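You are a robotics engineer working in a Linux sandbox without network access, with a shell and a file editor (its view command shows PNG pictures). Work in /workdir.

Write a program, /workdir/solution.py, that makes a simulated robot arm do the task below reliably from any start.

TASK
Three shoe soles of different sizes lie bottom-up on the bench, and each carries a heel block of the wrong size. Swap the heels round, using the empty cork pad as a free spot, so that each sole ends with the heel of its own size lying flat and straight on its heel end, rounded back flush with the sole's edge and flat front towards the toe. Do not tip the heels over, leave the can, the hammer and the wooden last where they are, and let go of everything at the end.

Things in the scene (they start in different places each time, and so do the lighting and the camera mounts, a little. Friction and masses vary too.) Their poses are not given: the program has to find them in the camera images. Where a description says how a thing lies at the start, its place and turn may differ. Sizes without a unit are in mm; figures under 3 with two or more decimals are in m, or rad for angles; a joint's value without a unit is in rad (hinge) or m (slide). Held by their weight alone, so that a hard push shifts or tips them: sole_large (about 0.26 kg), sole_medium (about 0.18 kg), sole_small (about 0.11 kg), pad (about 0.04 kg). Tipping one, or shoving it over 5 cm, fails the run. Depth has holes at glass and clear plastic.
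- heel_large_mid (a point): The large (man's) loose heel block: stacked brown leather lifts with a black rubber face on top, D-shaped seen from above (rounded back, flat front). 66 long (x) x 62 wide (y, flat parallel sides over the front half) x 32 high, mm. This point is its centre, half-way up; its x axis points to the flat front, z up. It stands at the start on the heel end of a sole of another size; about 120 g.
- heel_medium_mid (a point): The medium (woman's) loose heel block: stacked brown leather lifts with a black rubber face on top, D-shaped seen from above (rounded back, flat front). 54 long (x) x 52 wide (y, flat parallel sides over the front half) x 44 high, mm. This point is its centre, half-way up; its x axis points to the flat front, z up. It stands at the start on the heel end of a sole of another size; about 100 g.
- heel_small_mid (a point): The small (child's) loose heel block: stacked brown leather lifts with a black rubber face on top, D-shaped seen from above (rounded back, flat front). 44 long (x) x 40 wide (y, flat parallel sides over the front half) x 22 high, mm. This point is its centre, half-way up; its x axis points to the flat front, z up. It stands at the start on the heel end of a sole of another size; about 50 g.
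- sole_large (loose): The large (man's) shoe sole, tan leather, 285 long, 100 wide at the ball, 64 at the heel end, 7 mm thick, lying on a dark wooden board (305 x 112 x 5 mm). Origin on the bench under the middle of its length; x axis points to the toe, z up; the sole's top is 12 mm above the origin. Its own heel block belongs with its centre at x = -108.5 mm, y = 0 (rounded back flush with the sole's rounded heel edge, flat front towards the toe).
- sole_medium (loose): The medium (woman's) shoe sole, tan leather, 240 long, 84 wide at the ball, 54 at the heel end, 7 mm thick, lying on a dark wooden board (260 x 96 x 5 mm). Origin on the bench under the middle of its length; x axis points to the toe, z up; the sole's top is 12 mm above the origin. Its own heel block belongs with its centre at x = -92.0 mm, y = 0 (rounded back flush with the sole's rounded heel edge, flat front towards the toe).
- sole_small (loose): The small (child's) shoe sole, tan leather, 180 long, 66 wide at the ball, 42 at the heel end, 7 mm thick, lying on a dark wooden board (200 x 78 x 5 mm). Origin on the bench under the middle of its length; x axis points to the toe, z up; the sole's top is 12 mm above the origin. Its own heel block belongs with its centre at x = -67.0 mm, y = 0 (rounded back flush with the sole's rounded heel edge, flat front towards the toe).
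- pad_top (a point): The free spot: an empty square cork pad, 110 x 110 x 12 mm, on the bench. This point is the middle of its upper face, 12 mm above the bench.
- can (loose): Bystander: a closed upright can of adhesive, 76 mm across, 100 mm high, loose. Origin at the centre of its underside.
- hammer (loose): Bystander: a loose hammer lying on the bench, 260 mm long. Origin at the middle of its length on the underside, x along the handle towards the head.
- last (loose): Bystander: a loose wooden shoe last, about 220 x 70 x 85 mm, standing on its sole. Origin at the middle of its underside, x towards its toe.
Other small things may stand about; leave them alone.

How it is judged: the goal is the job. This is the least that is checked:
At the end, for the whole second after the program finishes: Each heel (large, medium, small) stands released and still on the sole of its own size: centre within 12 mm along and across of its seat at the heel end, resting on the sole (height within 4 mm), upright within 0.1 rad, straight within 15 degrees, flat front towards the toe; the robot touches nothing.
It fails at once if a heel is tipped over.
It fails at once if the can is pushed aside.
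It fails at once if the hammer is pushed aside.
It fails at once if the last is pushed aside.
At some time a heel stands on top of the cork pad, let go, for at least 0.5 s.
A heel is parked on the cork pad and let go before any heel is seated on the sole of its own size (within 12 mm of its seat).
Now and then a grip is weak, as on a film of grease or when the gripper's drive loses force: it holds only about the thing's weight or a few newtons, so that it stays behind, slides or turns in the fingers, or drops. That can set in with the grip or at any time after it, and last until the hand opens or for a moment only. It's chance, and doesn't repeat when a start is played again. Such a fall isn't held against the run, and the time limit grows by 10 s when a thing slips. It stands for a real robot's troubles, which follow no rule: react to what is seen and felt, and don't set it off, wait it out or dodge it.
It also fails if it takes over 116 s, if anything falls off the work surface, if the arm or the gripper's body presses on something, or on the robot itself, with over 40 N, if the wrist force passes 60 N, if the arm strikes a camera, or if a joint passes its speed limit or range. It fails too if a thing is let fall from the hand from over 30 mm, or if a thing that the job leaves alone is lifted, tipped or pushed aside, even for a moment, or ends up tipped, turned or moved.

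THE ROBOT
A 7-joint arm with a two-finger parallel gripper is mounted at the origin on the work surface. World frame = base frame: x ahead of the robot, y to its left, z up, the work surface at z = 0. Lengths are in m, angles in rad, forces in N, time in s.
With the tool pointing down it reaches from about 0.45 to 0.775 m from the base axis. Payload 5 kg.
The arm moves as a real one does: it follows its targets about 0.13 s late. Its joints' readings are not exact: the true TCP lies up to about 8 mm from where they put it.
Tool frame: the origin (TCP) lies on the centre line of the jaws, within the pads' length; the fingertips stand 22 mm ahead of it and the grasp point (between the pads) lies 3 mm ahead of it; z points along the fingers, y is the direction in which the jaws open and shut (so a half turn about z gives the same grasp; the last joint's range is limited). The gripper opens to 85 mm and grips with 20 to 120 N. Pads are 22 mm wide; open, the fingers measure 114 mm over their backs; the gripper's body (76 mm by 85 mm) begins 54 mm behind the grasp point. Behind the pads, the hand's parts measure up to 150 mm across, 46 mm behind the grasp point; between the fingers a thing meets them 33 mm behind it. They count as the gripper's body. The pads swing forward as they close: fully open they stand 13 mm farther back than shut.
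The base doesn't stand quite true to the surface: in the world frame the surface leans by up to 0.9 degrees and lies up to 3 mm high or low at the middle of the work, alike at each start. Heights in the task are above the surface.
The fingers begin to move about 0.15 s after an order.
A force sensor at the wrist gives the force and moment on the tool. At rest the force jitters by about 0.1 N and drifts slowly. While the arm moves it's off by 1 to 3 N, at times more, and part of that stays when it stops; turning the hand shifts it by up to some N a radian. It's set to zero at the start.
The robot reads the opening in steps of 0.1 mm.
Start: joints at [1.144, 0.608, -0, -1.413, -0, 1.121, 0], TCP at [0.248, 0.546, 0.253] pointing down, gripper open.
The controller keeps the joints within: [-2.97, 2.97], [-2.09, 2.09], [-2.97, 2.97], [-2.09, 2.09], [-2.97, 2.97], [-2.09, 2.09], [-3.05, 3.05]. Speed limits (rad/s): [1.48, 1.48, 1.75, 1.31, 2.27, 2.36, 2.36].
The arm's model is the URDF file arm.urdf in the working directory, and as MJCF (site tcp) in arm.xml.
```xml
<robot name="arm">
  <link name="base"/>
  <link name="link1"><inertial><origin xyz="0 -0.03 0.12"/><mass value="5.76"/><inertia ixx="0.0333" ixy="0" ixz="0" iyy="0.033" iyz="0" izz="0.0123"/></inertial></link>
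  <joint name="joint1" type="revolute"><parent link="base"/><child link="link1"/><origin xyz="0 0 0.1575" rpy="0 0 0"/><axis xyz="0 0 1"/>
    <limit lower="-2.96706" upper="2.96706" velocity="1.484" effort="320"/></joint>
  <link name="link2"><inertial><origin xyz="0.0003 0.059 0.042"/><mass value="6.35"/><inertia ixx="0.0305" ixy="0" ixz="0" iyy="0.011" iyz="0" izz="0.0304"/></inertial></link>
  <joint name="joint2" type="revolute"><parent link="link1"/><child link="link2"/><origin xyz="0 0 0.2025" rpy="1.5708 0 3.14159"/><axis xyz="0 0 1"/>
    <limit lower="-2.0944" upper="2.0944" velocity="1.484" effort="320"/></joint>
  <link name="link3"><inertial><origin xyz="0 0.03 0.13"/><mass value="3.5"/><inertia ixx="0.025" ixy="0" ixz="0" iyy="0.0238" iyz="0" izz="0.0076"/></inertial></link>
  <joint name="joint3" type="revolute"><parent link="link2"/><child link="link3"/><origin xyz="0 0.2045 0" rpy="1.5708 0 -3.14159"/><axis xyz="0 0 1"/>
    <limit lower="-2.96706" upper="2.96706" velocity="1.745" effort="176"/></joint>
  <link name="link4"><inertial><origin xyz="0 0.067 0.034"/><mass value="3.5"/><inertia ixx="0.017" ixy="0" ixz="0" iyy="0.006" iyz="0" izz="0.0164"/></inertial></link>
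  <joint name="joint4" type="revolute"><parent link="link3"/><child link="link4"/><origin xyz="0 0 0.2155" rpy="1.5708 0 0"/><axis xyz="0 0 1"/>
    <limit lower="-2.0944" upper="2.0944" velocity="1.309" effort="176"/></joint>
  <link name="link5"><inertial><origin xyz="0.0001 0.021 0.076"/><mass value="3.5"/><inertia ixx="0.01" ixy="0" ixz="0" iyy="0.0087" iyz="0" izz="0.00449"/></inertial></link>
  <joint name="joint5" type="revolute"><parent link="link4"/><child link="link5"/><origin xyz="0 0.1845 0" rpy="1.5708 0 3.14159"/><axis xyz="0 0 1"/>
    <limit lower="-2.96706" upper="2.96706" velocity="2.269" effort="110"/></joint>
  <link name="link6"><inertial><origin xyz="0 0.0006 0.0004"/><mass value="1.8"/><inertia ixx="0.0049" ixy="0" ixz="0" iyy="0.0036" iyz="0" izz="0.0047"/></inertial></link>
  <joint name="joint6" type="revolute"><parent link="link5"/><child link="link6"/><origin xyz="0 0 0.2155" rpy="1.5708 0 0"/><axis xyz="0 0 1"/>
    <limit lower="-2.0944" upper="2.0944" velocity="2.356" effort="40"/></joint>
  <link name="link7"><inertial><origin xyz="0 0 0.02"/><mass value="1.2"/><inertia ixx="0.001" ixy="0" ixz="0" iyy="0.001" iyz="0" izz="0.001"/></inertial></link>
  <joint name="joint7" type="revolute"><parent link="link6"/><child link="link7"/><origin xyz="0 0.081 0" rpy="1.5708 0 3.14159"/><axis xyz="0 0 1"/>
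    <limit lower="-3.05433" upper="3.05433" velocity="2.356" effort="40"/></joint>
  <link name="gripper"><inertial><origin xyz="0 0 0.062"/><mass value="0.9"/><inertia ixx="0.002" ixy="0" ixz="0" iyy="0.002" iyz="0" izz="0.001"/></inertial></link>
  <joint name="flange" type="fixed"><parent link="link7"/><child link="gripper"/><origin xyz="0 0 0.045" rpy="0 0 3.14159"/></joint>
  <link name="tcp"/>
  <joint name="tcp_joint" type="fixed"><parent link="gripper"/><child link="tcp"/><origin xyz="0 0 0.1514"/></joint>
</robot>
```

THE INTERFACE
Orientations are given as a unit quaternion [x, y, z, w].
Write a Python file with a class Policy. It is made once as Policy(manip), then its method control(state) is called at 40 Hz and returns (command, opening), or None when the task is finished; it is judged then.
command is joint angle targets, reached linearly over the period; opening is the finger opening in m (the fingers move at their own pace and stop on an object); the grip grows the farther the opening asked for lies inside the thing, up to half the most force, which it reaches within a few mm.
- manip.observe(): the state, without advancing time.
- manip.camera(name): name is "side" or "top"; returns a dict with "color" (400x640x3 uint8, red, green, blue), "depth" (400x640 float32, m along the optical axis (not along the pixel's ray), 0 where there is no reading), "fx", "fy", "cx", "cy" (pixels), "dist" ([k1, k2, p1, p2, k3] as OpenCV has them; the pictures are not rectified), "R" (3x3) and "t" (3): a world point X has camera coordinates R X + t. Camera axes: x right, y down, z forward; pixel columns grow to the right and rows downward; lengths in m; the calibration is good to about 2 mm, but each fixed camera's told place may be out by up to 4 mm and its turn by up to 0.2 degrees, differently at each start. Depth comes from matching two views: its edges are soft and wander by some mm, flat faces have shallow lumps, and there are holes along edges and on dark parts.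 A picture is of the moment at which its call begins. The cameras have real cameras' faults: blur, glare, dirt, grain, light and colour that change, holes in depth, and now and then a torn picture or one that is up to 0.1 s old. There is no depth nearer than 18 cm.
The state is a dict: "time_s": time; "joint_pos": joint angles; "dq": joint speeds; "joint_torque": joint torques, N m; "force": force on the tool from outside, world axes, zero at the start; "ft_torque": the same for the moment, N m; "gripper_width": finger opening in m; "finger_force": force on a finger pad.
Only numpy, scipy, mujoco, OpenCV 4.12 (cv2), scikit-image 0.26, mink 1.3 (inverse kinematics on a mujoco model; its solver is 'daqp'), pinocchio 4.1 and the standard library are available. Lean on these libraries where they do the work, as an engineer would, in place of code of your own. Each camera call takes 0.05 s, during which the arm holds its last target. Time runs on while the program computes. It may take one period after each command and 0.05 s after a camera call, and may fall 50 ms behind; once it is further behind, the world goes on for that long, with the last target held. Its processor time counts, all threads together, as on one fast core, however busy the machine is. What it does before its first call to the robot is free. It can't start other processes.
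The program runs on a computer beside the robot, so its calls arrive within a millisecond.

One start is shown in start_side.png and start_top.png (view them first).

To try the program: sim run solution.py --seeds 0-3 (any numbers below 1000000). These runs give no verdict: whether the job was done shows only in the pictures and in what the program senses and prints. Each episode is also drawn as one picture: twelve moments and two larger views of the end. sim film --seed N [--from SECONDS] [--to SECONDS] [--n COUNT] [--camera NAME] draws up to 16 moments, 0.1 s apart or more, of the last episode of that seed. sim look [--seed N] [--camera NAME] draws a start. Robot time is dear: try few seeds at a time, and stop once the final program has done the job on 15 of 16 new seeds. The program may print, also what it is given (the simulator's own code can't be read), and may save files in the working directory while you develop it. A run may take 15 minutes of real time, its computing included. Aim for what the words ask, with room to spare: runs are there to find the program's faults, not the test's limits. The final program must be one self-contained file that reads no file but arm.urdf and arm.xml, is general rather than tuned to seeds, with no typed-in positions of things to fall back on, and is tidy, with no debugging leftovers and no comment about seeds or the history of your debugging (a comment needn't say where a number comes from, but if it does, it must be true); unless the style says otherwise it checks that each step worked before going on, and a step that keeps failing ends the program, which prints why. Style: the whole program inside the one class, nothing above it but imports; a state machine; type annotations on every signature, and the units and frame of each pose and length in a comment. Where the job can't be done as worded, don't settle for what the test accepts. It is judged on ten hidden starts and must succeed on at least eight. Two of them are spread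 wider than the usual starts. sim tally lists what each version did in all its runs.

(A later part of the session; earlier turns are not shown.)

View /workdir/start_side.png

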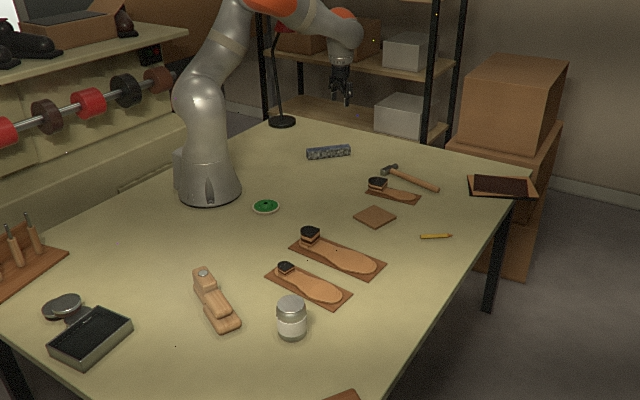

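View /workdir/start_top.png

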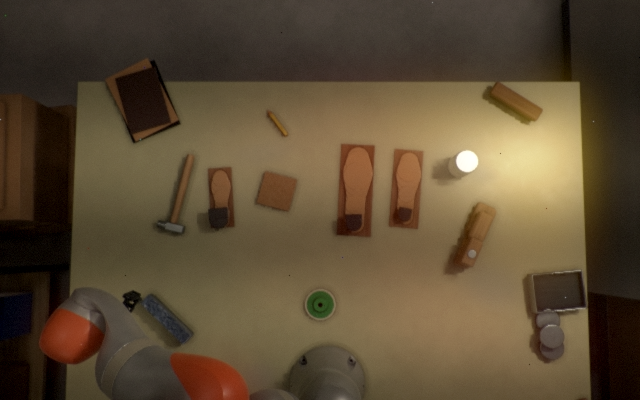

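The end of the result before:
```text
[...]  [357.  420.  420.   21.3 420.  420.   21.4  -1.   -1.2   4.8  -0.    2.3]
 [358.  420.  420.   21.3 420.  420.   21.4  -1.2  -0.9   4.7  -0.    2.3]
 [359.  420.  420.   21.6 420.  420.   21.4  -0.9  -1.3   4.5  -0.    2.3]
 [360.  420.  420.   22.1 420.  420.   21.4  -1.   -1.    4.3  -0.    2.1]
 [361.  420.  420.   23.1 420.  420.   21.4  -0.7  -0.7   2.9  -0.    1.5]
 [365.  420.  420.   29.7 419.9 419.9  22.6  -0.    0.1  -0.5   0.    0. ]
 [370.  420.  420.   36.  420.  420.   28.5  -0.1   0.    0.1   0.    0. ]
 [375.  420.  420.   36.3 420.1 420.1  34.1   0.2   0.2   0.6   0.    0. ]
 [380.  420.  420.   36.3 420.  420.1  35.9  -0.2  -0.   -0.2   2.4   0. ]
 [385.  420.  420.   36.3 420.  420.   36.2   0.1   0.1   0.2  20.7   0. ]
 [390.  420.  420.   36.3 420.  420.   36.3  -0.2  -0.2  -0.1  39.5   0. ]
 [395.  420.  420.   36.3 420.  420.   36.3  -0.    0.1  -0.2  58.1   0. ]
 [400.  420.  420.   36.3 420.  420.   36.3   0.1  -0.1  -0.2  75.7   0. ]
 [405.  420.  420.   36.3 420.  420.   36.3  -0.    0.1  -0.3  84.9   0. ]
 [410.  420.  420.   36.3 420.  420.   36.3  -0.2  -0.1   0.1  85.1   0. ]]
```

```bash
cd /workdir; cat > solution.py <<'E'
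from collections.abc import Callable, Generator
from typing import Any

import cv2
import mink
import mujoco
import numpy as np
from scipy import ndimage, optimize
from scipy.spatial import cKDTree
from scipy.spatial.transform import Rotation


class Policy:
    """Puts each of three heel blocks on the sole of its own size, by way of a cork pad.

    States: survey -> touch_pad -> plan -> pick -> carry -> set_down -> look -> plan ...
    A state is a generator that yields one command a period and returns the next state's name.
    A step that goes wrong leads to `look`, and the next move is planned from what is seen.

    Lengths are in m, angles in rad, forces in N, times in s. Unless a comment says otherwise,
    poses are in the bench frame: the world frame, tilted and raised so that the bench top is z = 0.
      flat pose: [x, y, yaw] of a thing's centre and x axis.
      hand pose: [x, y, z, yaw] of the shut fingertips as the joint readings place them, pointing
                 down; the jaws move square to the yaw direction.
    """

    Command = tuple[np.ndarray, float]  # joint targets (rad), finger opening (m)
    Step = Generator[Command, None, Any]

    # The things (m, each in its own frame).
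    SIZES = ("large", "medium", "small")
    HEEL = {"large": (0.066, 0.062, 0.032), "medium": (0.054, 0.052, 0.044), "small": (0.044, 0.040, 0.022)}
    BASE = {"large": (0.305, 0.112, 0.005), "medium": (0.260, 0.096, 0.005), "small": (0.200, 0.078, 0.005),
            "pad": (0.110, 0.110, 0.012)}  # the soles' boards and the pad: length, width, height
    SEAT_X = {"large": -0.1085, "medium": -0.092, "small": -0.067}  # a heel's centre along its sole
    SEAT_Z = 0.012  # top of the soles and of the pad above the bench

    # The robot.
    PERIOD = 0.025  # s
    JOINT_RANGE = np.array([2.95, 2.07, 2.95, 2.07, 2.95, 2.07, 3.03])  # rad, just inside the limits
    JOINT_SPEED = 0.7 * np.array([1.48, 1.48, 1.75, 1.31, 2.27, 2.36, 2.36])  # rad/s
    REACH = (0.45, 0.76)  # m from the base axis, kept to while carrying
    TIP_AHEAD = 0.022  # m, shut fingertips ahead of the TCP
    TIP_SWING = 0.013  # m, how far the fingertips draw back when fully open
    MAX_OPENING = 0.085  # m
    HAND_HALF = np.array([0.040, 0.075])  # m, half the hand's outline along and across its yaw

    # Motion.
    TRAVEL_Z = 0.15  # m, fingertips of the empty hand above the bench
    ASIDE = (0.55, 1.1)  # radius (m) and bearing (rad) at which the arm is out of the top camera's way
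    TRAVEL_SPEED, CARRY_SPEED, FEEL_SPEED, LAND_SPEED = 0.6, 0.25, 0.016, 0.008  # m/s
    TOUCH_FORCE = 4.0  # N
    GRIP_AHEAD = 0.005  # m ahead of a heel's centre, where its sides are flat and its weight balances
    GRIP_ABOVE = 0.007  # m, fingertips above a heel's underside
    SQUEEZE = 0.012  # m, opening asked for inside the heel's width

    # Checks.
    FLUSH = (0.0025, 0.06)  # m, rad: a heel farther off its seat is set again while there is time
    GOOD = (0.006, 0.12)  # m, rad: a heel farther off its seat doesn't count as seated
    MIN_BASE_SCORE, MIN_HEEL_SCORE = 0.3, 0.3  # share of a perfect outline match
    MAX_FAULTS, MAX_TRIMS = 4, 2  # for each step, for each heel
    LAST_TRIM_TIME = 96.0  # s

    def __init__(self, manip: Any) -> None:
        cv2.setNumThreads(1)
        self.manip = manip
        self.model = mujoco.MjModel.from_xml_path("arm.xml")
        self.solver = mink.Configuration(self.model)
        self.reader = mink.Configuration(self.model)
        self.tcp_task = mink.FrameTask("tcp", "site", position_cost=1.0, orientation_cost=0.5)
        self.elbow_task = mink.PostureTask(self.model, cost=[0, 0, 0.1, 0, 0, 0, 0])
        self.elbow_task.set_target(np.zeros(7))

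        self.sensed: dict[str, Any] = {}
        self.joints = np.zeros(7)  # rad, last targets
        self.hand = np.zeros(4)  # hand pose, last target
        self.opening = self.MAX_OPENING  # m, last target

        self.bench_rotation, self.bench_origin = np.eye(3), np.zeros(3)  # bench frame in the world frame
        self.camera: dict[str, Any] = {}
        self.redness = self.darkness = np.zeros((0, 0))  # images in which bases and heels stand out
        self.cloud = np.zeros((0, 3))  # depth points
        self.clutter = np.zeros((0, 3))  # depth points of the things to be left alone
        self.bases: dict[str, np.ndarray] = {}  # flat poses of the soles and the pad
        self.heels: dict[str, np.ndarray] = {}  # flat poses

        # Where the camera sees the hand, less where the joints put it: for x and for y a constant (m)
        # and slopes (m/m) over the bench, learnt from where each heel comes to lie.
        self.offset = np.zeros(6)
        self.offset_covariance = np.diag(np.square([0.008, 0.008, 0.008] * 2))
        self.offset_z = 0.0  # m, the hand pose's z when the fingertips are at bench level

        self.size = ""  # the heel being moved
        self.goal = np.zeros(3)  # its flat pose to be
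        self.grip_pose, self.drop_pose = np.zeros(4), np.zeros(4)  # hand poses
        self.clean_move = False
        self.parked = False
        self.trims = dict.fromkeys(self.SIZES, 0)
        self.faults: dict[str, int] = {}

        self.states: dict[str, Callable[[], Policy.Step]] = {
            "survey": self._survey, "touch_pad": self._touch_pad, "plan": self._plan, "pick": self._pick,
            "carry": self._carry, "set_down": self._set_down, "look": self._look}
        self.running = self._survey()

    def control(self, state: dict[str, Any]) -> Command | None:
        self.sensed = state
        while True:
            try:
                return next(self.running)
            except StopIteration as finished:
                if finished.value == "done":
                    return None
                self.running = self.states[finished.value]()
            except RuntimeError as reason:
                self._say(f"giving up: {reason}")
                return None

    def _say(self, text: str) -> None:
        print(f"[{self.sensed['time_s']:5.1f} s] {text}")

    def _fault(self, step: str, text: str) -> None:
        """Notes a failed step; too many of the same step end the program at its next plan or look."""
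        self.faults[step] = self.faults.get(step, 0) + 1
        self._say(f"{step}: {text}")

    def _check_faults(self) -> None:
        for step, count in self.faults.items():
            if count >= self.MAX_FAULTS:
                raise RuntimeError(f"'{step}' failed {count} times")

    # ---------------------------------------------------------------- states

    def _survey(self) -> Step:
        """Finds the bench, the soles, the pad, the heels and whatever else stands about."""
        self._check_faults()
        self.joints = np.array(self.sensed["joint_pos"])
        self._take_pictures()
        self._level_bench()
        found = self._find_bases() and self._find_first_heels()
        self.hand = self._read_hand()
        yield from self._hold(self.PERIOD)
        if not found:
            self._fault("survey", "can't make out three soles with heels and the pad")
            yield from self._hold(0.5)
            return "survey"
        self.clutter = self._tall_points()
        for size, heel in self.heels.items():
            apart = np.linalg.norm(self.clutter[:, :2] - heel[:2], axis=1) > 0.7 * self.HEEL[size][0] + 0.01
            self.clutter = self.clutter[apart]
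        return "touch_pad"

    def _touch_pad(self) -> Step:
        """Feels for the pad with shut fingers, to tie the arm's heights to the bench."""
        self._check_faults()
        self.opening = 0.0
        x, y, yaw = self._parking_pose(0.0)
        yield from self._travel(np.array([x, y, self.SEAT_Z + 0.02, self._hand_yaws([[x, y, yaw]])[0]]))
        if not (yield from self._feel_down(self.SEAT_Z - 0.02, self.SEAT_Z - 0.02)):
            self._fault("touch pad", "felt nothing")
            return "touch_pad"
        self.offset_z = self.hand[2] - self.SEAT_Z
        return "plan"

    def _plan(self) -> Step:
        """Chooses the next heel and its goal."""
        self._check_faults()
        yield from self._hold(self.PERIOD)
        astray = [size for size in self.SIZES if not self._is_seated(size, self.GOOD)]
        ready = [size for size in astray if self._is_free(self._seat(size), size)]
        uneven = [size for size in self.SIZES
                  if not self._is_seated(size, self.FLUSH) and self.trims[size] < self.MAX_TRIMS]
        if not self.parked:
            # The small heel leaves the most room in the jaws while the hand's offset is still unknown.
            self.size, self.goal = "small", self._parking_pose(self.heels["small"][2])
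        elif ready:
            self.size, self.goal = ready[0], self._seat(ready[0])
        elif astray:
            if not self._is_free(self.bases["pad"], astray[0]):
                raise RuntimeError("the pad and the seats that are needed are all blocked")
            self.size, self.goal = astray[0], self._parking_pose(self.heels[astray[0]][2])
        elif uneven and self.sensed["time_s"] < self.LAST_TRIM_TIME:
            self.size = max(uneven, key=self._seat_distance)
            self.goal = self._seat(self.size)
            self.trims[self.size] += 1
        else:
            self._say("done; mm off the seat: "
                      + ", ".join(f"{size} {1000 * self._seat_distance(size):.1f}" for size in self.SIZES))
            return "done"
        heel = self.heels[self.size]
        grip_yaw, drop_yaw = self._hand_yaws([heel, self.goal])
        self.grip_pose = self._holding_pose(heel, self._support_height(heel), grip_yaw)
        self.drop_pose = self._holding_pose(self.goal, self.SEAT_Z, drop_yaw)
        self.clean_move = False
        return "pick"

    def _pick(self) -> Step:
        """Lowers the open hand round the heel and grips its flat sides."""
        _, width, height = self.HEEL[self.size]
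        self.opening = min(self.MAX_OPENING, width + (0.030 if self.parked else 0.045))
        z = self.grip_pose[2]
        yield from self._travel(self.grip_pose + [0, 0, height - self.GRIP_ABOVE + 0.005, 0])
        if (yield from self._feel_down(z, z)):
            if self.hand[2] > z + 0.008:
                self._fault(f"pick {self.size}", "a finger met something on the way down")
                return "look"
            yield from self._move_to_height(self.hand[2] + 0.004)
        self.drop_pose[2] += self.hand[2] - z
        self.grip_pose = self.hand.copy()
        yield from self._set_opening(width - self.SQUEEZE)
        if abs(self.sensed["gripper_width"] - width) > 0.003:
            self._fault(f"pick {self.size}", f"the jaws stopped at {1000 * self.sensed['gripper_width']:.1f} mm")
            return "look"
        return "carry"

    def _carry(self) -> Step:
        """Lifts the heel and takes it to above its goal, stopping at once if it leaves the fingers."""
        route = self._carry_route()
        yield from self._move_to_height(route[0, 2], self.CARRY_SPEED)
        yield from self._settle()
        yield from self._follow(route, self.CARRY_SPEED, self._heel_is_lost)
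        yield from self._settle()
        if self._heel_is_lost():
            self._fault(f"carry {self.size}", "the heel slipped from the fingers")
            return "look"
        return "set_down"

    def _set_down(self) -> Step:
        """Lowers the heel until it is felt to stand."""
        z = self.drop_pose[2]
        touched = yield from self._feel_down(z - 0.008, z + 0.004)
        if not touched or self._heel_is_lost():
            self._fault(f"set down {self.size}", "the heel was not felt to land in the hand")
        elif self.hand[2] > z + 0.005:
            self._say(f"the {self.size} heel landed {1000 * (self.hand[2] - z):.0f} mm early")
        else:
            self.clean_move = True
        return "look"

    def _look(self) -> Step:
        """Lets go, moves aside and sees where everything lies now."""
        release = min(self.MAX_OPENING, self.HEEL[self.size][1] + 0.02)
        yield from self._set_opening(max(self.opening, release))
        radius, bearing = self.ASIDE[0], np.copysign(self.ASIDE[1], self.hand[1])
        yield from self._travel(np.array([radius * np.cos(bearing), radius * np.sin(bearing),
                                          self.TRAVEL_Z, self._wrap(self.hand[3], bearing, 2.5)]))
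        before = self.heels[self.size]
        self._take_pictures()
        while not self._track_things():
            self._fault("look", "can't see three upright heels")
            self._check_faults()
            yield from self._hold(0.3)
            self._take_pictures()
        self.faults.pop("look", None)
        heel = self.heels[self.size]
        miss = np.linalg.norm(heel[:2] - self.goal[:2])
        if self.clean_move and miss < 0.035 and abs(self._wrap(heel[2] - self.goal[2])) < 0.15:
            self._learn_offset(before, heel)
        on_pad = self._is_over(heel, "pad", -0.02)
        if self.clean_move and not on_pad and miss > self.GOOD[0]:
            self._fault(f"place {self.size}", f"the heel lies {1000 * miss:.0f} mm from its goal")
        self.parked |= on_pad
        return "plan"

    # ---------------------------------------------------------------- layout

    @staticmethod
    def _wrap(angle: Any, centre: float = 0.0, limit: float = np.pi) -> Any:
        """The angle by whole turns nearest to `centre`, kept within `limit` of it."""
        return centre + np.clip((angle - centre + np.pi) % (2 * np.pi) - np.pi, -limit, limit)

    @staticmethod
    def _axes(yaw: float) -> np.ndarray:
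        """Rows: the x and y axes of a frame turned by `yaw`."""
        return np.array([[np.cos(yaw), np.sin(yaw)], [-np.sin(yaw), np.cos(yaw)]])

    def _ahead(self, pose: np.ndarray, distance: float) -> np.ndarray:
        """A flat pose moved `distance` along its own x axis."""
        return pose + np.append(distance * self._axes(pose[2])[0], 0.0)

    def _seat(self, size: str) -> np.ndarray:
        """The flat pose in which a heel belongs."""
        return self._ahead(self.bases[size], self.SEAT_X[size])

    def _seat_distance(self, size: str) -> float:
        return float(np.linalg.norm((self.heels[size] - self._seat(size))[:2]))

    def _is_seated(self, size: str, tolerance: tuple[float, float]) -> bool:
        turn = self._wrap(self.heels[size][2] - self.bases[size][2])
        return self._seat_distance(size) < tolerance[0] and abs(turn) < tolerance[1]

    def _is_free(self, spot: np.ndarray, size: str) -> bool:
        """Whether the other heels leave room for this one and the fingers at the flat pose `spot`."""
        return all(np.linalg.norm((heel - spot)[:2]) > 0.07 for other, heel in self.heels.items() if other != size)

    def _is_over(self, pose: np.ndarray, base: str, margin: float) -> bool:
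        """Whether a flat pose lies within a board's or the pad's outline, grown by `margin`."""
        local = self._axes(self.bases[base][2]) @ (pose - self.bases[base])[:2]
        return bool(np.all(np.abs(local) < np.array(self.BASE[base][:2]) / 2 + margin))

    def _support_height(self, pose: np.ndarray) -> float:
        """Height of a heel's underside at this flat pose; over a board's rim it lies aslant, half-way up."""
        if any(self._is_over(pose, base, -0.012) for base in self.bases):
            return self.SEAT_Z
        return self.SEAT_Z / 2 if any(self._is_over(pose, base, 0.015) for base in self.bases) else 0.0

    def _obstacles(self, moving: str) -> np.ndarray:
        """Points [x, y, z] on top of everything tall but the heel `moving`."""
        points = [self.clutter]
        for size, heel in self.heels.items():
            if size != moving:
                rim = self._outline(size, True)[0] @ self._axes(heel[2]) + heel[:2]
                points.append(np.column_stack([rim, np.full(len(rim), self.SEAT_Z + self.HEEL[size][2])]))
        return np.vstack(points)

    def _parking_pose(self, heel_yaw: float) -> np.ndarray:
        """A flat pose on the pad with room for the hand, if possible a quarter turn from `heel_yaw`:
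        where a heel lands after such a turn shows the hand's offset in both directions."""
        pad = self.bases["pad"]
        points = self._obstacles("")[:, :2] - pad[:2]
        turns = np.radians(np.arange(-130, 131, 10))
        merits = []
        for turn in turns:
            outside = np.abs(points @ self._axes(heel_yaw + turn).T) - self.HAND_HALF
            room = outside.max(axis=1).min()
            twist = abs(self._wrap(heel_yaw + turn - np.arctan2(pad[1], pad[0])))
            merits.append(min(room, 0.03) + 0.01 * abs(np.sin(turn)) - 0.0005 * twist)
        return np.array([pad[0], pad[1], heel_yaw + turns[np.argmax(merits)]])

    def _hand_yaws(self, poses: list[Any]) -> np.ndarray:
        """Hand yaws for a heel's flat poses: of the two like grips, the one that twists the wrist less."""
        x, y, yaw = np.transpose(poses)
        bearing = np.arctan2(y, x)
        twists = np.array([self._wrap(yaw + flip - bearing, limit=3.0) for flip in (0.0, np.pi)])
        return bearing + twists[np.abs(twists).max(axis=1).argmin()]

    def _holding_pose(self, heel: np.ndarray, support: float, yaw: float) -> np.ndarray:
        """The hand pose that holds the current heel at the flat pose `heel`, its underside at `support`."""
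        point = self._ahead(heel, self.GRIP_AHEAD)[:2]
        drawn_back = self.TIP_SWING * (self.HEEL[self.size][1] / self.MAX_OPENING) ** 3
        z = self.offset_z + support + self.GRIP_ABOVE - drawn_back
        return np.array([*(point - self._offset_terms(point) @ self.offset), z, yaw])

    def _offset_terms(self, point: np.ndarray) -> np.ndarray:
        """The matrix that turns `self.offset` into the hand's [x, y] offset at this point."""
        return np.kron(np.eye(2), [1.0, point[0] - np.mean(self.REACH), point[1]])

    def _learn_offset(self, before: np.ndarray, after: np.ndarray) -> None:
        """Kalman update from a heel's flat poses before and after a move. The jaws centre the heel
        across, so of the offset at the grip only the part along the heel is carried to the goal."""
        grip, drop = self.grip_pose[:2], self.drop_pose[:2]
        carried = np.outer(self._axes(self.goal[2])[0], self._axes(before[2])[0])
        seen = after[:2] - drop - carried @ (before[:2] - grip)
        terms = self._offset_terms(drop) - carried @ self._offset_terms(grip)
        covariance = self.offset_covariance + np.eye(6) * 0.001 ** 2
        gain = covariance @ terms.T @ np.linalg.inv(terms @ covariance @ terms.T + np.eye(2) * 0.001 ** 2)
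        self.offset = self.offset + gain @ (seen - terms @ self.offset)
        self.offset_covariance = (np.eye(6) - gain @ terms) @ covariance

    def _carry_route(self) -> np.ndarray:
        """Hand poses from above the grip to above the goal. The route bends round tall things rather
        than rising over them, so that a heel that slips falls only a little way, and on nothing tall."""
        obstacles = self._obstacles(self.size)
        start, end = self._to_polar(self.grip_pose), self._to_polar(self.drop_pose)
        # With the fingertips this high, a heel sliding out of them can't drag on a sole or the pad.
        lowest = self.SEAT_Z + self.HEEL[self.size][2] + 0.004
        u = np.linspace(0.0, 1.0, 41)
        best_cost, best_route = np.inf, np.zeros((0, 4))
        for bulge in np.arange(-0.12, 0.21, 0.03):
            polar = start + np.outer(u * u * (3 - 2 * u), end - start)
            radius = polar[:, 0] + 4 * u * (1 - u) * bulge
            polar[:, 0] = np.clip(radius, min(self.REACH[0], start[0], end[0]), max(self.REACH[1], start[0], end[0]))
            route = self._from_polar(polar)
            gaps = cKDTree(route[:, :2]).query(obstacles[:, :2], distance_upper_bound=0.1)[0]
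            under_heel = obstacles[gaps < 0.06, 2].max(initial=0.0) + self.GRIP_ABOVE + 0.015
            under_knuckles = obstacles[gaps < 0.09, 2].max(initial=0.0) - 0.02
            height = max(lowest, under_heel, under_knuckles)
            cost = height + 0.03 * np.linalg.norm(np.diff(route[:, :2], axis=0), axis=1).sum()
            if cost < best_cost:
                route[:, 2] = self.offset_z + height
                best_cost, best_route = cost, route
        return best_route

    # ---------------------------------------------------------------- motion

    @staticmethod
    def _to_polar(hand: np.ndarray) -> np.ndarray:
        """A hand pose as [radius, bearing, z, yaw] about the base axis."""
        return np.array([np.hypot(hand[0], hand[1]), np.arctan2(hand[1], hand[0]), hand[2], hand[3]])

    @staticmethod
    def _from_polar(rows: np.ndarray) -> np.ndarray:
        return np.column_stack([rows[:, 0] * np.cos(rows[:, 1]), rows[:, 0] * np.sin(rows[:, 1]), rows[:, 2:]])

    def _read_hand(self) -> np.ndarray:
        """The hand pose by the joint readings."""
        self.reader.update(self.sensed["joint_pos"])
        tcp = self.reader.get_transform_frame_to_world("tcp", "site")
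        x, y, z = (tcp.translation() - self.bench_origin) @ self.bench_rotation
        axis = tcp.rotation().as_matrix()[:, 0] @ self.bench_rotation
        return np.array([x, y, z - self.TIP_AHEAD, self._wrap(np.arctan2(axis[1], axis[0]), np.arctan2(y, x))])

    def _solve(self, route: np.ndarray) -> np.ndarray:
        """Joint angles for each hand pose of a route that begins at the present target."""
        self.solver.update(self.joints)
        path = [self.joints]
        for x, y, z, yaw in route[1:]:
            rotation = self.bench_rotation @ Rotation.from_euler("xz", [np.pi, yaw]).as_matrix()
            position = self.bench_origin + self.bench_rotation @ [x, y, z + self.TIP_AHEAD]
            self.tcp_task.set_target(mink.SE3.from_rotation_and_translation(mink.SO3.from_matrix(rotation), position))
            for _ in range(3):
                step = mink.solve_ik(self.solver, [self.tcp_task, self.elbow_task], 1.0, "daqp", damping=1e-6)
                self.solver.integrate_inplace(step, 1.0)
                if np.abs(step).max() < 0.005:
                    break
            if np.linalg.norm(self.tcp_task.compute_error(self.solver)[:3]) > 0.005:
                raise RuntimeError(f"the arm can't reach x {x:.3f}, y {y:.3f}, z {z:.3f}")
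            path.append(np.clip(self.solver.q, -self.JOINT_RANGE, self.JOINT_RANGE))
        return np.array(path)

    def _aim(self, where: float, knots: np.ndarray, path: np.ndarray, route: np.ndarray) -> Command:
        """Sets the targets to the place `where` along a route, whose poses lie at the rising `knots`."""
        self.joints = np.array([np.interp(where, knots, column) for column in path.T])
        self.hand = np.array([np.interp(where, knots, column) for column in route.T])
        return self.joints, self.opening

    def _follow(self, route: np.ndarray, speed: float, stop: Callable[[], bool] | None = None) -> Step:
        """Runs along hand poses at up to `speed` (m/s), easing in and out; brakes once `stop` holds."""
        path = self._solve(route)
        spans = np.maximum(np.linalg.norm(np.diff(route[:, :3], axis=0), axis=1) / speed,
                           (np.abs(np.diff(path, axis=0)) / self.JOINT_SPEED).max(axis=1))
        knots = np.append(0.0, np.cumsum(spans + 1e-6))  # s at full speed
        ramp = 0.35  # s from rest to full speed
        where = pace = 0.0
        while where < knots[-1]:
            if stop is not None and stop():
                pace -= 2 * self.PERIOD / ramp
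                if pace <= 0.0:
                    return
            else:
                pace = min(1.0, pace + self.PERIOD / ramp, np.sqrt(2 * (knots[-1] - where) / ramp))
            where += pace * self.PERIOD
            yield self._aim(where, knots, path, route)

    def _move_to_height(self, z: float, speed: float = TRAVEL_SPEED) -> Step:
        yield from self._follow(np.linspace(self.hand, [*self.hand[:2], z, self.hand[3]], 8), speed)

    def _travel(self, target: np.ndarray) -> Step:
        """Takes the empty hand up, round the base axis and down to the hand pose `target`."""
        if self.hand[2] < self.TRAVEL_Z - 0.001:
            yield from self._move_to_height(self.TRAVEL_Z)
        above = np.array([*target[:2], self.TRAVEL_Z, target[3]])
        arc = self._from_polar(np.linspace(self._to_polar(self.hand), self._to_polar(above), 20))
        yield from self._follow(arc, self.TRAVEL_SPEED)
        if target[2] < self.TRAVEL_Z:
            yield from self._move_to_height(target[2])
        yield from self._settle()

    def _feel_down(self, floor: float, gentle_below: float) -> Step:
        """Lowers the hand slowly to the height `floor`, slower still below `gentle_below`.
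        Stops on contact, and returns whether there was any."""
        route = np.linspace(self.hand, [*self.hand[:2], floor, self.hand[3]], 8)
        path = self._solve(route)
        forces = []
        for _ in range(4):
            yield self.joints, self.opening
            forces.append(self.sensed["force"][2])
        for _ in range(int((route[0, 2] - floor) / self.LAND_SPEED / self.PERIOD) + 20):
            z = self._read_hand()[2]
            if self.sensed["force"][2] - np.mean(forces) > self.TOUCH_FORCE:
                yield self._aim(-z - 0.0002, -route[:, 2], path, route)
                yield from self._hold(0.1)
                return True
            if z < floor + 0.0005:
                break
            speed = self.FEEL_SPEED if self.hand[2] > gentle_below else self.LAND_SPEED
            yield self._aim(speed * self.PERIOD - self.hand[2], -route[:, 2], path, route)
        return False

    def _hold(self, duration: float) -> Step:
        for _ in range(round(duration / self.PERIOD)):
            yield self.joints, self.opening

    def _settle(self) -> Step:
        """Waits, for a second at most, until the arm has caught up with its targets."""
        for _ in range(round(1.0 / self.PERIOD)):
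            if np.abs(self.sensed["joint_pos"] - self.joints).max() < 0.001:
                return
            yield self.joints, self.opening

    def _set_opening(self, opening: float) -> Step:
        """Moves the fingers gently to `opening` (m) and waits until they stand still."""
        steps = int(abs(opening - self.opening) / 0.08 / self.PERIOD) + 1
        for self.opening in np.linspace(self.opening, opening, steps + 1)[1:]:
            yield self.joints, self.opening
        yield from self._hold(0.15)
        for _ in range(10):
            width = self.sensed["gripper_width"]
            yield from self._hold(0.075)
            if abs(self.sensed["gripper_width"] - width) < 0.0004:
                return

    def _heel_is_lost(self) -> bool:
        return bool(self.sensed["gripper_width"] < self.HEEL[self.size][1] - self.SQUEEZE / 2)

    # ---------------------------------------------------------------- vision

    def _take_pictures(self) -> None:
        """Merges five pictures from the top camera, dropping each pixel's outliers."""
        shots = [self.manip.camera("top") for _ in range(5)]
        self.camera = shots[-1]
        colours = np.array([shot["color"] for shot in shots])
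        colour = (colours.sum(axis=0, dtype=np.float32) - colours.max(axis=0) - colours.min(axis=0)) / 3
        red, green = colour[..., 0], colour[..., 1]
        self.redness = np.log((red + 5) / (green + 5))
        self.darkness = -red / cv2.GaussianBlur(red + 5, (0, 0), 6)

        depths = np.array([shot["depth"][::2, ::2] for shot in shots])
        readings = (depths > 0).sum(axis=0)
        depth = cv2.medianBlur((depths.sum(axis=0) / np.maximum(readings, 1)).astype(np.float32), 3)
        rows, columns = np.nonzero(depth)
        rays = cv2.undistortPoints(2.0 * np.column_stack([columns, rows])[:, None], self._intrinsics(),
                                   self.camera["dist"])[:, 0]
        seen = np.column_stack([rays, np.ones(len(rays))]) * depth[rows, columns, None]  # camera frame
        cloud = ((seen - self.camera["t"]) @ self.camera["R"] - self.bench_origin) @ self.bench_rotation
        radius, bearing = np.hypot(cloud[:, 0], cloud[:, 1]), np.arctan2(cloud[:, 1], cloud[:, 0])
        self.cloud = cloud[(radius > 0.3) & (radius < 0.95) & (np.abs(bearing) < 1.0)
                           & (cloud[:, 2] > -0.03) & (cloud[:, 2] < 0.13)]

    def _intrinsics(self) -> np.ndarray:
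        camera = self.camera
        return np.array([[camera["fx"], 0, camera["cx"]], [0, camera["fy"], camera["cy"]], [0, 0, 1.0]])

    def _level_bench(self) -> None:
        """Lays the bench frame in the plane that most of the depth points lie on."""
        terms = np.column_stack([self.cloud[:, :2], np.ones(len(self.cloud))])
        plane = np.zeros(3)
        for band in (0.03, 0.012, 0.008, 0.006, 0.006):
            near = np.abs(self.cloud[:, 2] - terms @ plane) < band
            plane = np.linalg.lstsq(terms[near], self.cloud[near, 2], rcond=None)[0]
        tilt = Rotation.from_rotvec([plane[1], -plane[0], 0.0]).as_matrix()
        lift = np.array([0.0, 0.0, plane[2]])
        self.cloud = (self.cloud - lift) @ tilt
        self.bench_origin = self.bench_origin + self.bench_rotation @ lift
        self.bench_rotation = self.bench_rotation @ tilt

    def _tall_points(self) -> np.ndarray:
        """The depth points that stand clear above the soles and the pad."""
        return self.cloud[self.cloud[:, 2] > self.SEAT_Z + 0.013]

    def _edges(self, image: np.ndarray, z: float, corner: np.ndarray, extent: np.ndarray, cell: float,
               knee: float) -> np.ndarray:
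        """The image's gradient on a grid [x, y] in the plane at height `z`, from `corner` over `extent`.
        Gradients beyond `knee` (per m) level off towards length 1."""
        x, y = np.meshgrid(*(corner[i] + np.arange(0.0, extent[i], cell) for i in (0, 1)), indexing="ij")
        world = np.stack([x, y, np.full_like(x, z)], axis=-1) @ self.bench_rotation.T + self.bench_origin
        seen = world @ self.camera["R"].T + self.camera["t"]  # camera frame
        u, v = seen[..., 0] / seen[..., 2], seen[..., 1] / seen[..., 2]
        k1, k2, p1, p2, k3 = self.camera["dist"]
        r2 = u * u + v * v
        radial = 1 + r2 * (k1 + r2 * (k2 + r2 * k3))
        columns = self.camera["fx"] * (u * radial + 2 * p1 * u * v + p2 * (r2 + 2 * u * u)) + self.camera["cx"]
        rows = self.camera["fy"] * (v * radial + 2 * p2 * u * v + p1 * (r2 + 2 * v * v)) + self.camera["cy"]
        patch = cv2.remap(image, columns.astype(np.float32), rows.astype(np.float32), cv2.INTER_CUBIC,
                          borderMode=cv2.BORDER_REPLICATE)
        gradient = np.stack(np.gradient(ndimage.gaussian_filter(patch, 0.0015 / cell), cell), axis=-1)
        return (gradient / np.sqrt(np.square(gradient).sum(axis=-1, keepdims=True) + knee ** 2)).astype(np.float32)

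    def _outline(self, name: str, heel: bool) -> tuple[np.ndarray, np.ndarray]:
        """Points 2 mm apart on the outline of a heel or a base, and inward normals, in its own frame."""
        length, width, _ = (self.HEEL if heel else self.BASE)[name]
        back = np.array([[-length / 2, width / 2], [-length / 2, -width / 2]])
        if heel:
            angles = np.linspace(np.pi / 2, 3 * np.pi / 2, 25)
            back = width / 2 * np.column_stack([np.cos(angles), np.sin(angles)]) + [(width - length) / 2, 0.0]
        corners = np.vstack([back, [[length / 2, -width / 2], [length / 2, width / 2]], back[:1]])
        sides = np.diff(corners, axis=0)
        lengths = np.linalg.norm(sides, axis=1)
        starts = np.append(0.0, np.cumsum(lengths))
        along = np.arange(0.001, starts[-1], 0.002)
        side = np.searchsorted(starts, along) - 1
        tangents = sides[side] / lengths[side, None]
        return corners[side] + tangents * (along - starts[side])[:, None], tangents[:, ::-1] * [-1, 1]

    def _search(self, edges: np.ndarray, corner: np.ndarray, cell: float, outline: tuple[np.ndarray, np.ndarray],
                yaws: np.ndarray) -> np.ndarray:
        """The flat pose, on the grid of `edges` and among `yaws`, at which the outline matches best."""
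        half = int(np.linalg.norm(outline[0], axis=1).max() / cell) + 1
        best_score, best_pose = -np.inf, np.zeros(3)
        for yaw in yaws:
            template = np.zeros((2 * half + 1, 2 * half + 1, 2), np.float32)
            cells = np.round(outline[0] @ self._axes(yaw) / cell).astype(int) + half
            np.add.at(template, tuple(cells.T), outline[1] @ self._axes(yaw))
            _, score, _, (j, i) = cv2.minMaxLoc(cv2.matchTemplate(edges, template, cv2.TM_CCORR))
            if score > best_score:
                best_score, best_pose = score, np.append(corner + cell * (np.array([i, j]) + half), yaw)
        return best_pose

    def _refine(self, image: np.ndarray, z: float, outline: tuple[np.ndarray, np.ndarray], guess: np.ndarray,
                knee: float) -> tuple[np.ndarray, float]:
        """The flat pose near `guess` at which the outline, at height `z`, matches best, and its score."""
        cell = 0.0015
        half = np.abs(outline[0] @ self._axes(guess[2])).max(axis=0) + 0.02
        corner = guess[:2] - half
        edges = self._edges(image, z, corner, 2 * half, cell, knee)
        units = np.array([0.002, 0.002, 0.002 / np.abs(outline[0]).max()])  # m, m, rad

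        def mismatch(shift: np.ndarray) -> float:
            pose = guess + shift * units
            axes = self._axes(pose[2])
            cells = ((outline[0] @ axes + pose[:2] - corner) / cell).T
            normals = outline[1] @ axes
            return -sum(ndimage.map_coordinates(edges[..., i], cells, order=1) @ normals[:, i]
                        for i in (0, 1)) / len(normals)

        best = optimize.minimize(mismatch, np.zeros(3), method="Nelder-Mead", options={
            "initial_simplex": np.vstack([np.zeros(3), np.eye(3)]), "xatol": 0.05, "fatol": 0.001})
        return guess + best.x * units, -best.fun

    def _fit_base(self, name: str, guess: np.ndarray) -> tuple[np.ndarray, float]:
        return self._refine(self.redness, self.BASE[name][2], self._outline(name, False), guess, 40.0)

    def _find_bases(self) -> bool:
        """Finds the boards, largest first, and the pad: rectangles redder than the bench."""
        cell, corner = 0.004, np.array([0.15, -0.8])  # the grid covers all that the arm can reach
        edges = self._edges(self.redness, self.BASE["large"][2], corner, np.array([0.95, 1.6]), cell, 15.0)
        grid = corner + cell * np.moveaxis(np.indices(edges.shape[:2]), 0, -1)
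        edges[np.linalg.norm(grid, axis=-1) > self.REACH[1] + 0.25] = 0.0
        self.bases = {}
        for name, (length, width, _) in self.BASE.items():
            yaws = np.arange(0.0, np.pi / 2 if length == width else np.pi, 0.012 / length)
            pose, score = self._fit_base(name, self._search(edges, corner, cell, self._outline(name, False), yaws))
            if score < self.MIN_BASE_SCORE:
                return False
            self.bases[name] = pose
            local = np.abs((grid - pose[:2]) @ self._axes(pose[2]).T)
            edges[np.all(local < [length / 2 + 0.006, width / 2 + 0.006], axis=-1)] = 0.0
        return True

    def _fit_heel(self, size: str, spot: np.ndarray) -> tuple[np.ndarray, float]:
        """The best flat pose for a heel's black top near the flat pose `spot`, and a score that is
        marked down where the depth disagrees with the heel's height."""
        length, _, height = self.HEEL[size]
        outline = self._outline(size, True)
        cell, half = 0.003, 0.7 * length + 0.03
        corner = spot[:2] - half
        edges = self._edges(self.darkness, self._support_height(spot) + height, corner, np.full(2, 2 * half),
                            cell, 40.0)
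        guess = self._search(edges, corner, cell, outline, np.radians(np.arange(0, 360, 10)))
        top = self._support_height(guess) + height
        pose, score = self._refine(self.darkness, top, outline, guess, 80.0)
        heights = self.cloud[np.all(np.abs(self.cloud[:, :2] - pose[:2]) < length / 4, axis=1), 2]
        if len(heights):
            score -= 20.0 * max(0.0, abs(np.median(heights) - top) - 0.007)
        return pose, score

    def _find_heels(self, spots: list[np.ndarray]) -> bool:
        """Shares the three heels out among the flat poses `spots` so that they match best."""
        apart: list[np.ndarray] = []
        for spot in spots:
            if all(np.linalg.norm((spot - other)[:2]) > 0.02 for other in apart):
                apart.append(spot)
        fits = [[self._fit_heel(size, spot) for spot in apart] for size in self.SIZES]
        scores = np.array([[score for _, score in row] for row in fits])
        heels: dict[str, np.ndarray] = {}
        while len(heels) < 3:
            i, j = np.unravel_index(scores.argmax(), scores.shape)
            if scores[i, j] < self.MIN_HEEL_SCORE:
                return False
            pose = heels[self.SIZES[i]] = fits[i][j][0]
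            scores[i] = -np.inf
            scores[np.array([[np.linalg.norm((fit - pose)[:2]) < 0.035 for fit, _ in row] for row in fits])] = -np.inf
        self.heels = heels
        return True

    def _find_first_heels(self) -> bool:
        """Finds the heels on the boards' ends, and points each sole away from the heel it carries."""
        ends = [self._ahead(self.bases[size], way * self.SEAT_X[size]) for size in self.SIZES for way in (1, -1)]
        if not self._find_heels(ends):
            return False
        for size in self.SIZES:
            sole = self.bases[size]
            carried = [heel for heel in self.heels.values() if self._is_over(heel, size, 0.0)]
            if len(carried) != 1:
                return False
            if self._axes(sole[2])[0] @ (carried[0] - sole)[:2] > 0:
                sole[2] += np.pi
        return True

    def _track_things(self) -> bool:
        """Updates the bases, and looks for the heels on whatever stands tall and isn't known clutter."""
        for name, last in self.bases.items():
            pose, score = self._fit_base(name, last)
            if score > self.MIN_BASE_SCORE:
                self.bases[name] = pose
        points = self._tall_points()
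        points = points[cKDTree(self.clutter[:, :2]).query(points[:, :2])[0] > 0.015]
        spots = []
        while len(points) and len(spots) < 6:
            tree = cKDTree(points[:, :2])
            counts = tree.query_ball_point(points[:, :2], 0.03, return_length=True)
            if counts.max() < 6:
                break
            centre = points[tree.query_ball_point(points[counts.argmax(), :2], 0.04), :2].mean(axis=0)
            spots.append(np.append(centre, 0.0))
            points = points[np.linalg.norm(points[:, :2] - centre, axis=1) > 0.045]
        return self._find_heels(spots + list(self.heels.values()) + [self.goal])
E
cat > off.py <<'E'
import pickle,sys,time,glob,numpy as np,cv2
from solution import Policy
np.set_printoptions(precision=3,suppress=True,linewidth=200)
class M:
    def __init__(s,f): s.f=f; s.i=0
    def camera(s,n): s.i+=1; return s.f[(s.i-1)%5]
def overlay(p,col,sc=6):
    tiles=[]
    c=p.camera
    def px(xy,z):
        X=np.c_[xy,np.full(len(xy),z)]@p.bench_rotation.T+p.bench_origin
        return cv2.projectPoints(X,cv2.Rodrigues(c['R'])[0],c['t'],p._intrinsics(),c['dist'])[0][:,0]
    g=np.clip(col.astype(float)*170/np.percentile(col[130:270,200:450],90),0,255).astype(np.uint8)
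    im=cv2.resize(g[...,::-1],None,fx=sc,fy=sc,interpolation=cv2.INTER_CUBIC)
    for heel,D in((False,p.bases),(True,p.heels)):
        for n,q in D.items():
            z=p._support_height(q)+p.HEEL[n][2] if heel else p.BASE[n][2]
            for u in px(p._outline(n,heel)[0][::2]@p._axes(q[2])+q[:2],z):
                cv2.circle(im,tuple(np.round((u+.5)*sc-.5).astype(int)),1,(0,255,0) if heel else (255,255,0),-1)
    for q in list(p.heels.values())+[p.bases['pad']]:
        u=(px(q[None,:2],.03)[0]*sc).astype(int); tiles.append(im[u[1]-120:u[1]+120,u[0]-120:u[0]+120])
    return np.hstack(tiles)
if __name__=='__main__':
  rows=[]
  for f in sys.argv[1:]:
    d=pickle.load(open(f,'rb')); p=Policy(M(d['top'])); p.sensed=d['state']
    log=[]
    fb=p._fit_base; fh=p._fit_heel
    def a(n,g): r=fb(n,g); log.append(r[1]); return r
    hs=[]
    def b(n,g): r=fh(n,g); hs.append(r[1]); return r
    p._fit_base=a;p._fit_heel=b
    t=time.process_time(); p._take_pictures(); t1=time.process_time(); p._level_bench(); ok=p._find_bases(); t2=time.process_time(); ok2=p._find_first_heels(); t3=time.process_time()
    print(f,ok,ok2,np.array([t1-t,t2-t1,t3-t2]),np.array(log)); print(np.array(hs).reshape(3,-1))
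    for n,h in p.heels.items():
        s=[k for k in p.SIZES if p._is_over(h,k,0)][0]; print('  ',n,h,'on',s,p._axes(p.bases[s][2])@(h-p._seat(s))[:2]*1000,np.degrees(p._wrap(h[2]-p.bases[s][2])).round(1),np.degrees(p._wrap(p.bases[s][2])).round(1))
    rows.append(overlay(p,d['top'][0]['color']))
  if len(rows)%2: rows.append(rows[0]*0)
  cv2.imwrite('t.png',np.vstack([np.hstack(rows[i:i+2]) for i in range(0,len(rows),2)]))
E
OMP_NUM_THREADS=1 python off.py data/s?.pkl
```

View /workdir/t.png

```text
data/s0.pkl True True [0.034 2.006 0.601] [0.684 0.686 0.41  0.353]
[[-0.312  0.24   0.094 -0.326 -0.353  0.341]
 [-0.558  0.661 -0.059 -0.558 -0.606  0.065]
 [-0.189  0.07   0.614 -0.139 -0.21   0.265]]
   medium [ 0.439 -0.175  6.13 ] on large [1.166 0.809] -2.0 -6.8
   small [ 0.504 -0.363  0.104] on medium [3.404 3.18 ] 3.1 2.9
   large [0.463 0.272 6.072] on small [-1.163 -0.316] -5.2 -7.0
data/s1.pkl True True [0.032 2.022 0.566] [0.643 0.624 0.59  0.492]
[[ 0.357 -0.322  0.067 -0.36   0.563 -0.335]
 [ 0.577 -0.567  0.046 -0.641  0.245 -0.688]
 [ 0.12  -0.174  0.475 -0.255  0.298 -0.29 ]]
   medium [ 0.356 -0.238  0.176] on large [0.02 3.72] 3.9 6.2
   large [ 0.576 -0.051 -0.002] on small [-1.754 -3.659] -0.8 0.7
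   small [0.42  0.161 0.167] on medium [ 1.419 -2.633] 10.8 -1.2
data/s2.pkl True True [0.029 1.995 0.464] [0.717 0.649 0.602 0.514]
[[-0.261  0.216 -0.404  0.015 -0.398  0.503]
 [-0.508  0.745 -0.688  0.053 -0.667  0.277]
 [-0.086  0.06  -0.309  0.65  -0.179  0.338]]
   medium [ 0.49  -0.047  0.023] on large [2.603 2.353] 7.0 -5.7
   small [0.564 0.086 6.067] on medium [-0.666  0.485] -6.4 -6.0
   large [0.567 0.29  6.196] on small [-1.111 -2.254] -0.1 -4.8
data/s3.pkl True True [0.019 1.365 0.394] [0.661 0.673 0.67  0.549]
[[ 0.271 -0.309 -0.4    0.036  0.316 -0.339]
 [ 0.587 -0.608 -0.657 -0.037  0.152 -0.595]
 [ 0.103 -0.188 -0.283  0.52   0.28  -0.268]]
   medium [ 0.462 -0.13   0.015] on large [-1.262 -1.108] -0.2 1.0
   small [0.42  0.039 0.014] on medium [-1.324  0.466] 5.5 -4.7
   large [0.509 0.204 0.11 ] on small [ 1.391 -0.93 ] 6.3 0.0
data/s4.pkl True True [0.023 1.29  0.373] [0.658 0.642 0.628 0.52 ]
[[-0.311  0.247 -0.327  0.234 -0.363  0.682]
 [-0.548  0.489 -0.596  0.021 -0.667  0.29 ]
 [-0.147 -0.031 -0.234  0.623 -0.3    0.279]]
   large [0.481 0.359 0.124] on small [-2.225  0.97 ] 7.9 -0.7
   small [ 0.617  0.117 -0.054] on medium [0.355 3.822] 1.6 -4.7
   medium [ 0.441 -0.384  6.157] on large [ 1.598 -3.208] -1.2 -6.0
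data/s5.pkl True True [0.019 1.217 0.375] [0.509 0.572 0.515 0.453]
[[-0.376  0.285 -0.331 -0.015 -0.234  0.478]
 [-0.637  0.438 -0.608 -0.137 -0.463  0.21 ]
 [-0.221  0.057 -0.202  0.573 -0.138  0.308]]
   small [ 0.431 -0.016  6.035] on medium [-0.767  1.951] -7.8 -6.4
   large [ 0.508 -0.169  6.184] on small [ 2.138 -4.113] -2.1 -3.6
   medium [0.448 0.379 0.099] on large [ 3.053 -5.015] 8.8 -3.2
data/s6.pkl True True [0.02  1.258 0.5  ] [0.706 0.653 0.628 0.486]
[[-0.356  0.274 -0.364  0.082  0.585 -0.355]
 [-0.586  0.695 -0.602 -0.11   0.265 -0.629]
 [-0.192  0.112 -0.278  0.634  0.299 -0.152]]
   medium [ 0.455  0.192 -0.006] on large [-2.319 -0.312] 1.2 -1.6
   small [ 0.552  0.028 -0.007] on medium [-1.9    2.955] 1.9 -2.2
   large [ 0.469  0.372 -0.034] on small [ 3.615 -0.008] -6.8 4.9
data/s7.pkl True True [0.025 1.544 0.5  ] [0.652 0.66  0.648 0.489]
[[-0.288  0.294 -0.078 -0.294 -0.365  0.532]
 [-0.547  0.44  -0.146 -0.477 -0.664  0.114]
 [-0.191  0.088  0.616 -0.039 -0.185  0.291]]
   small [ 0.593 -0.068  0.097] on medium [-0.674  2.881] 1.1 4.5
   large [ 0.421 -0.298  6.135] on small [-0.122  3.06 ] -5.4 -3.1
   medium [ 0.413  0.173 -0.063] on large [ 0.344 -3.705] 0.0 -3.6
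```

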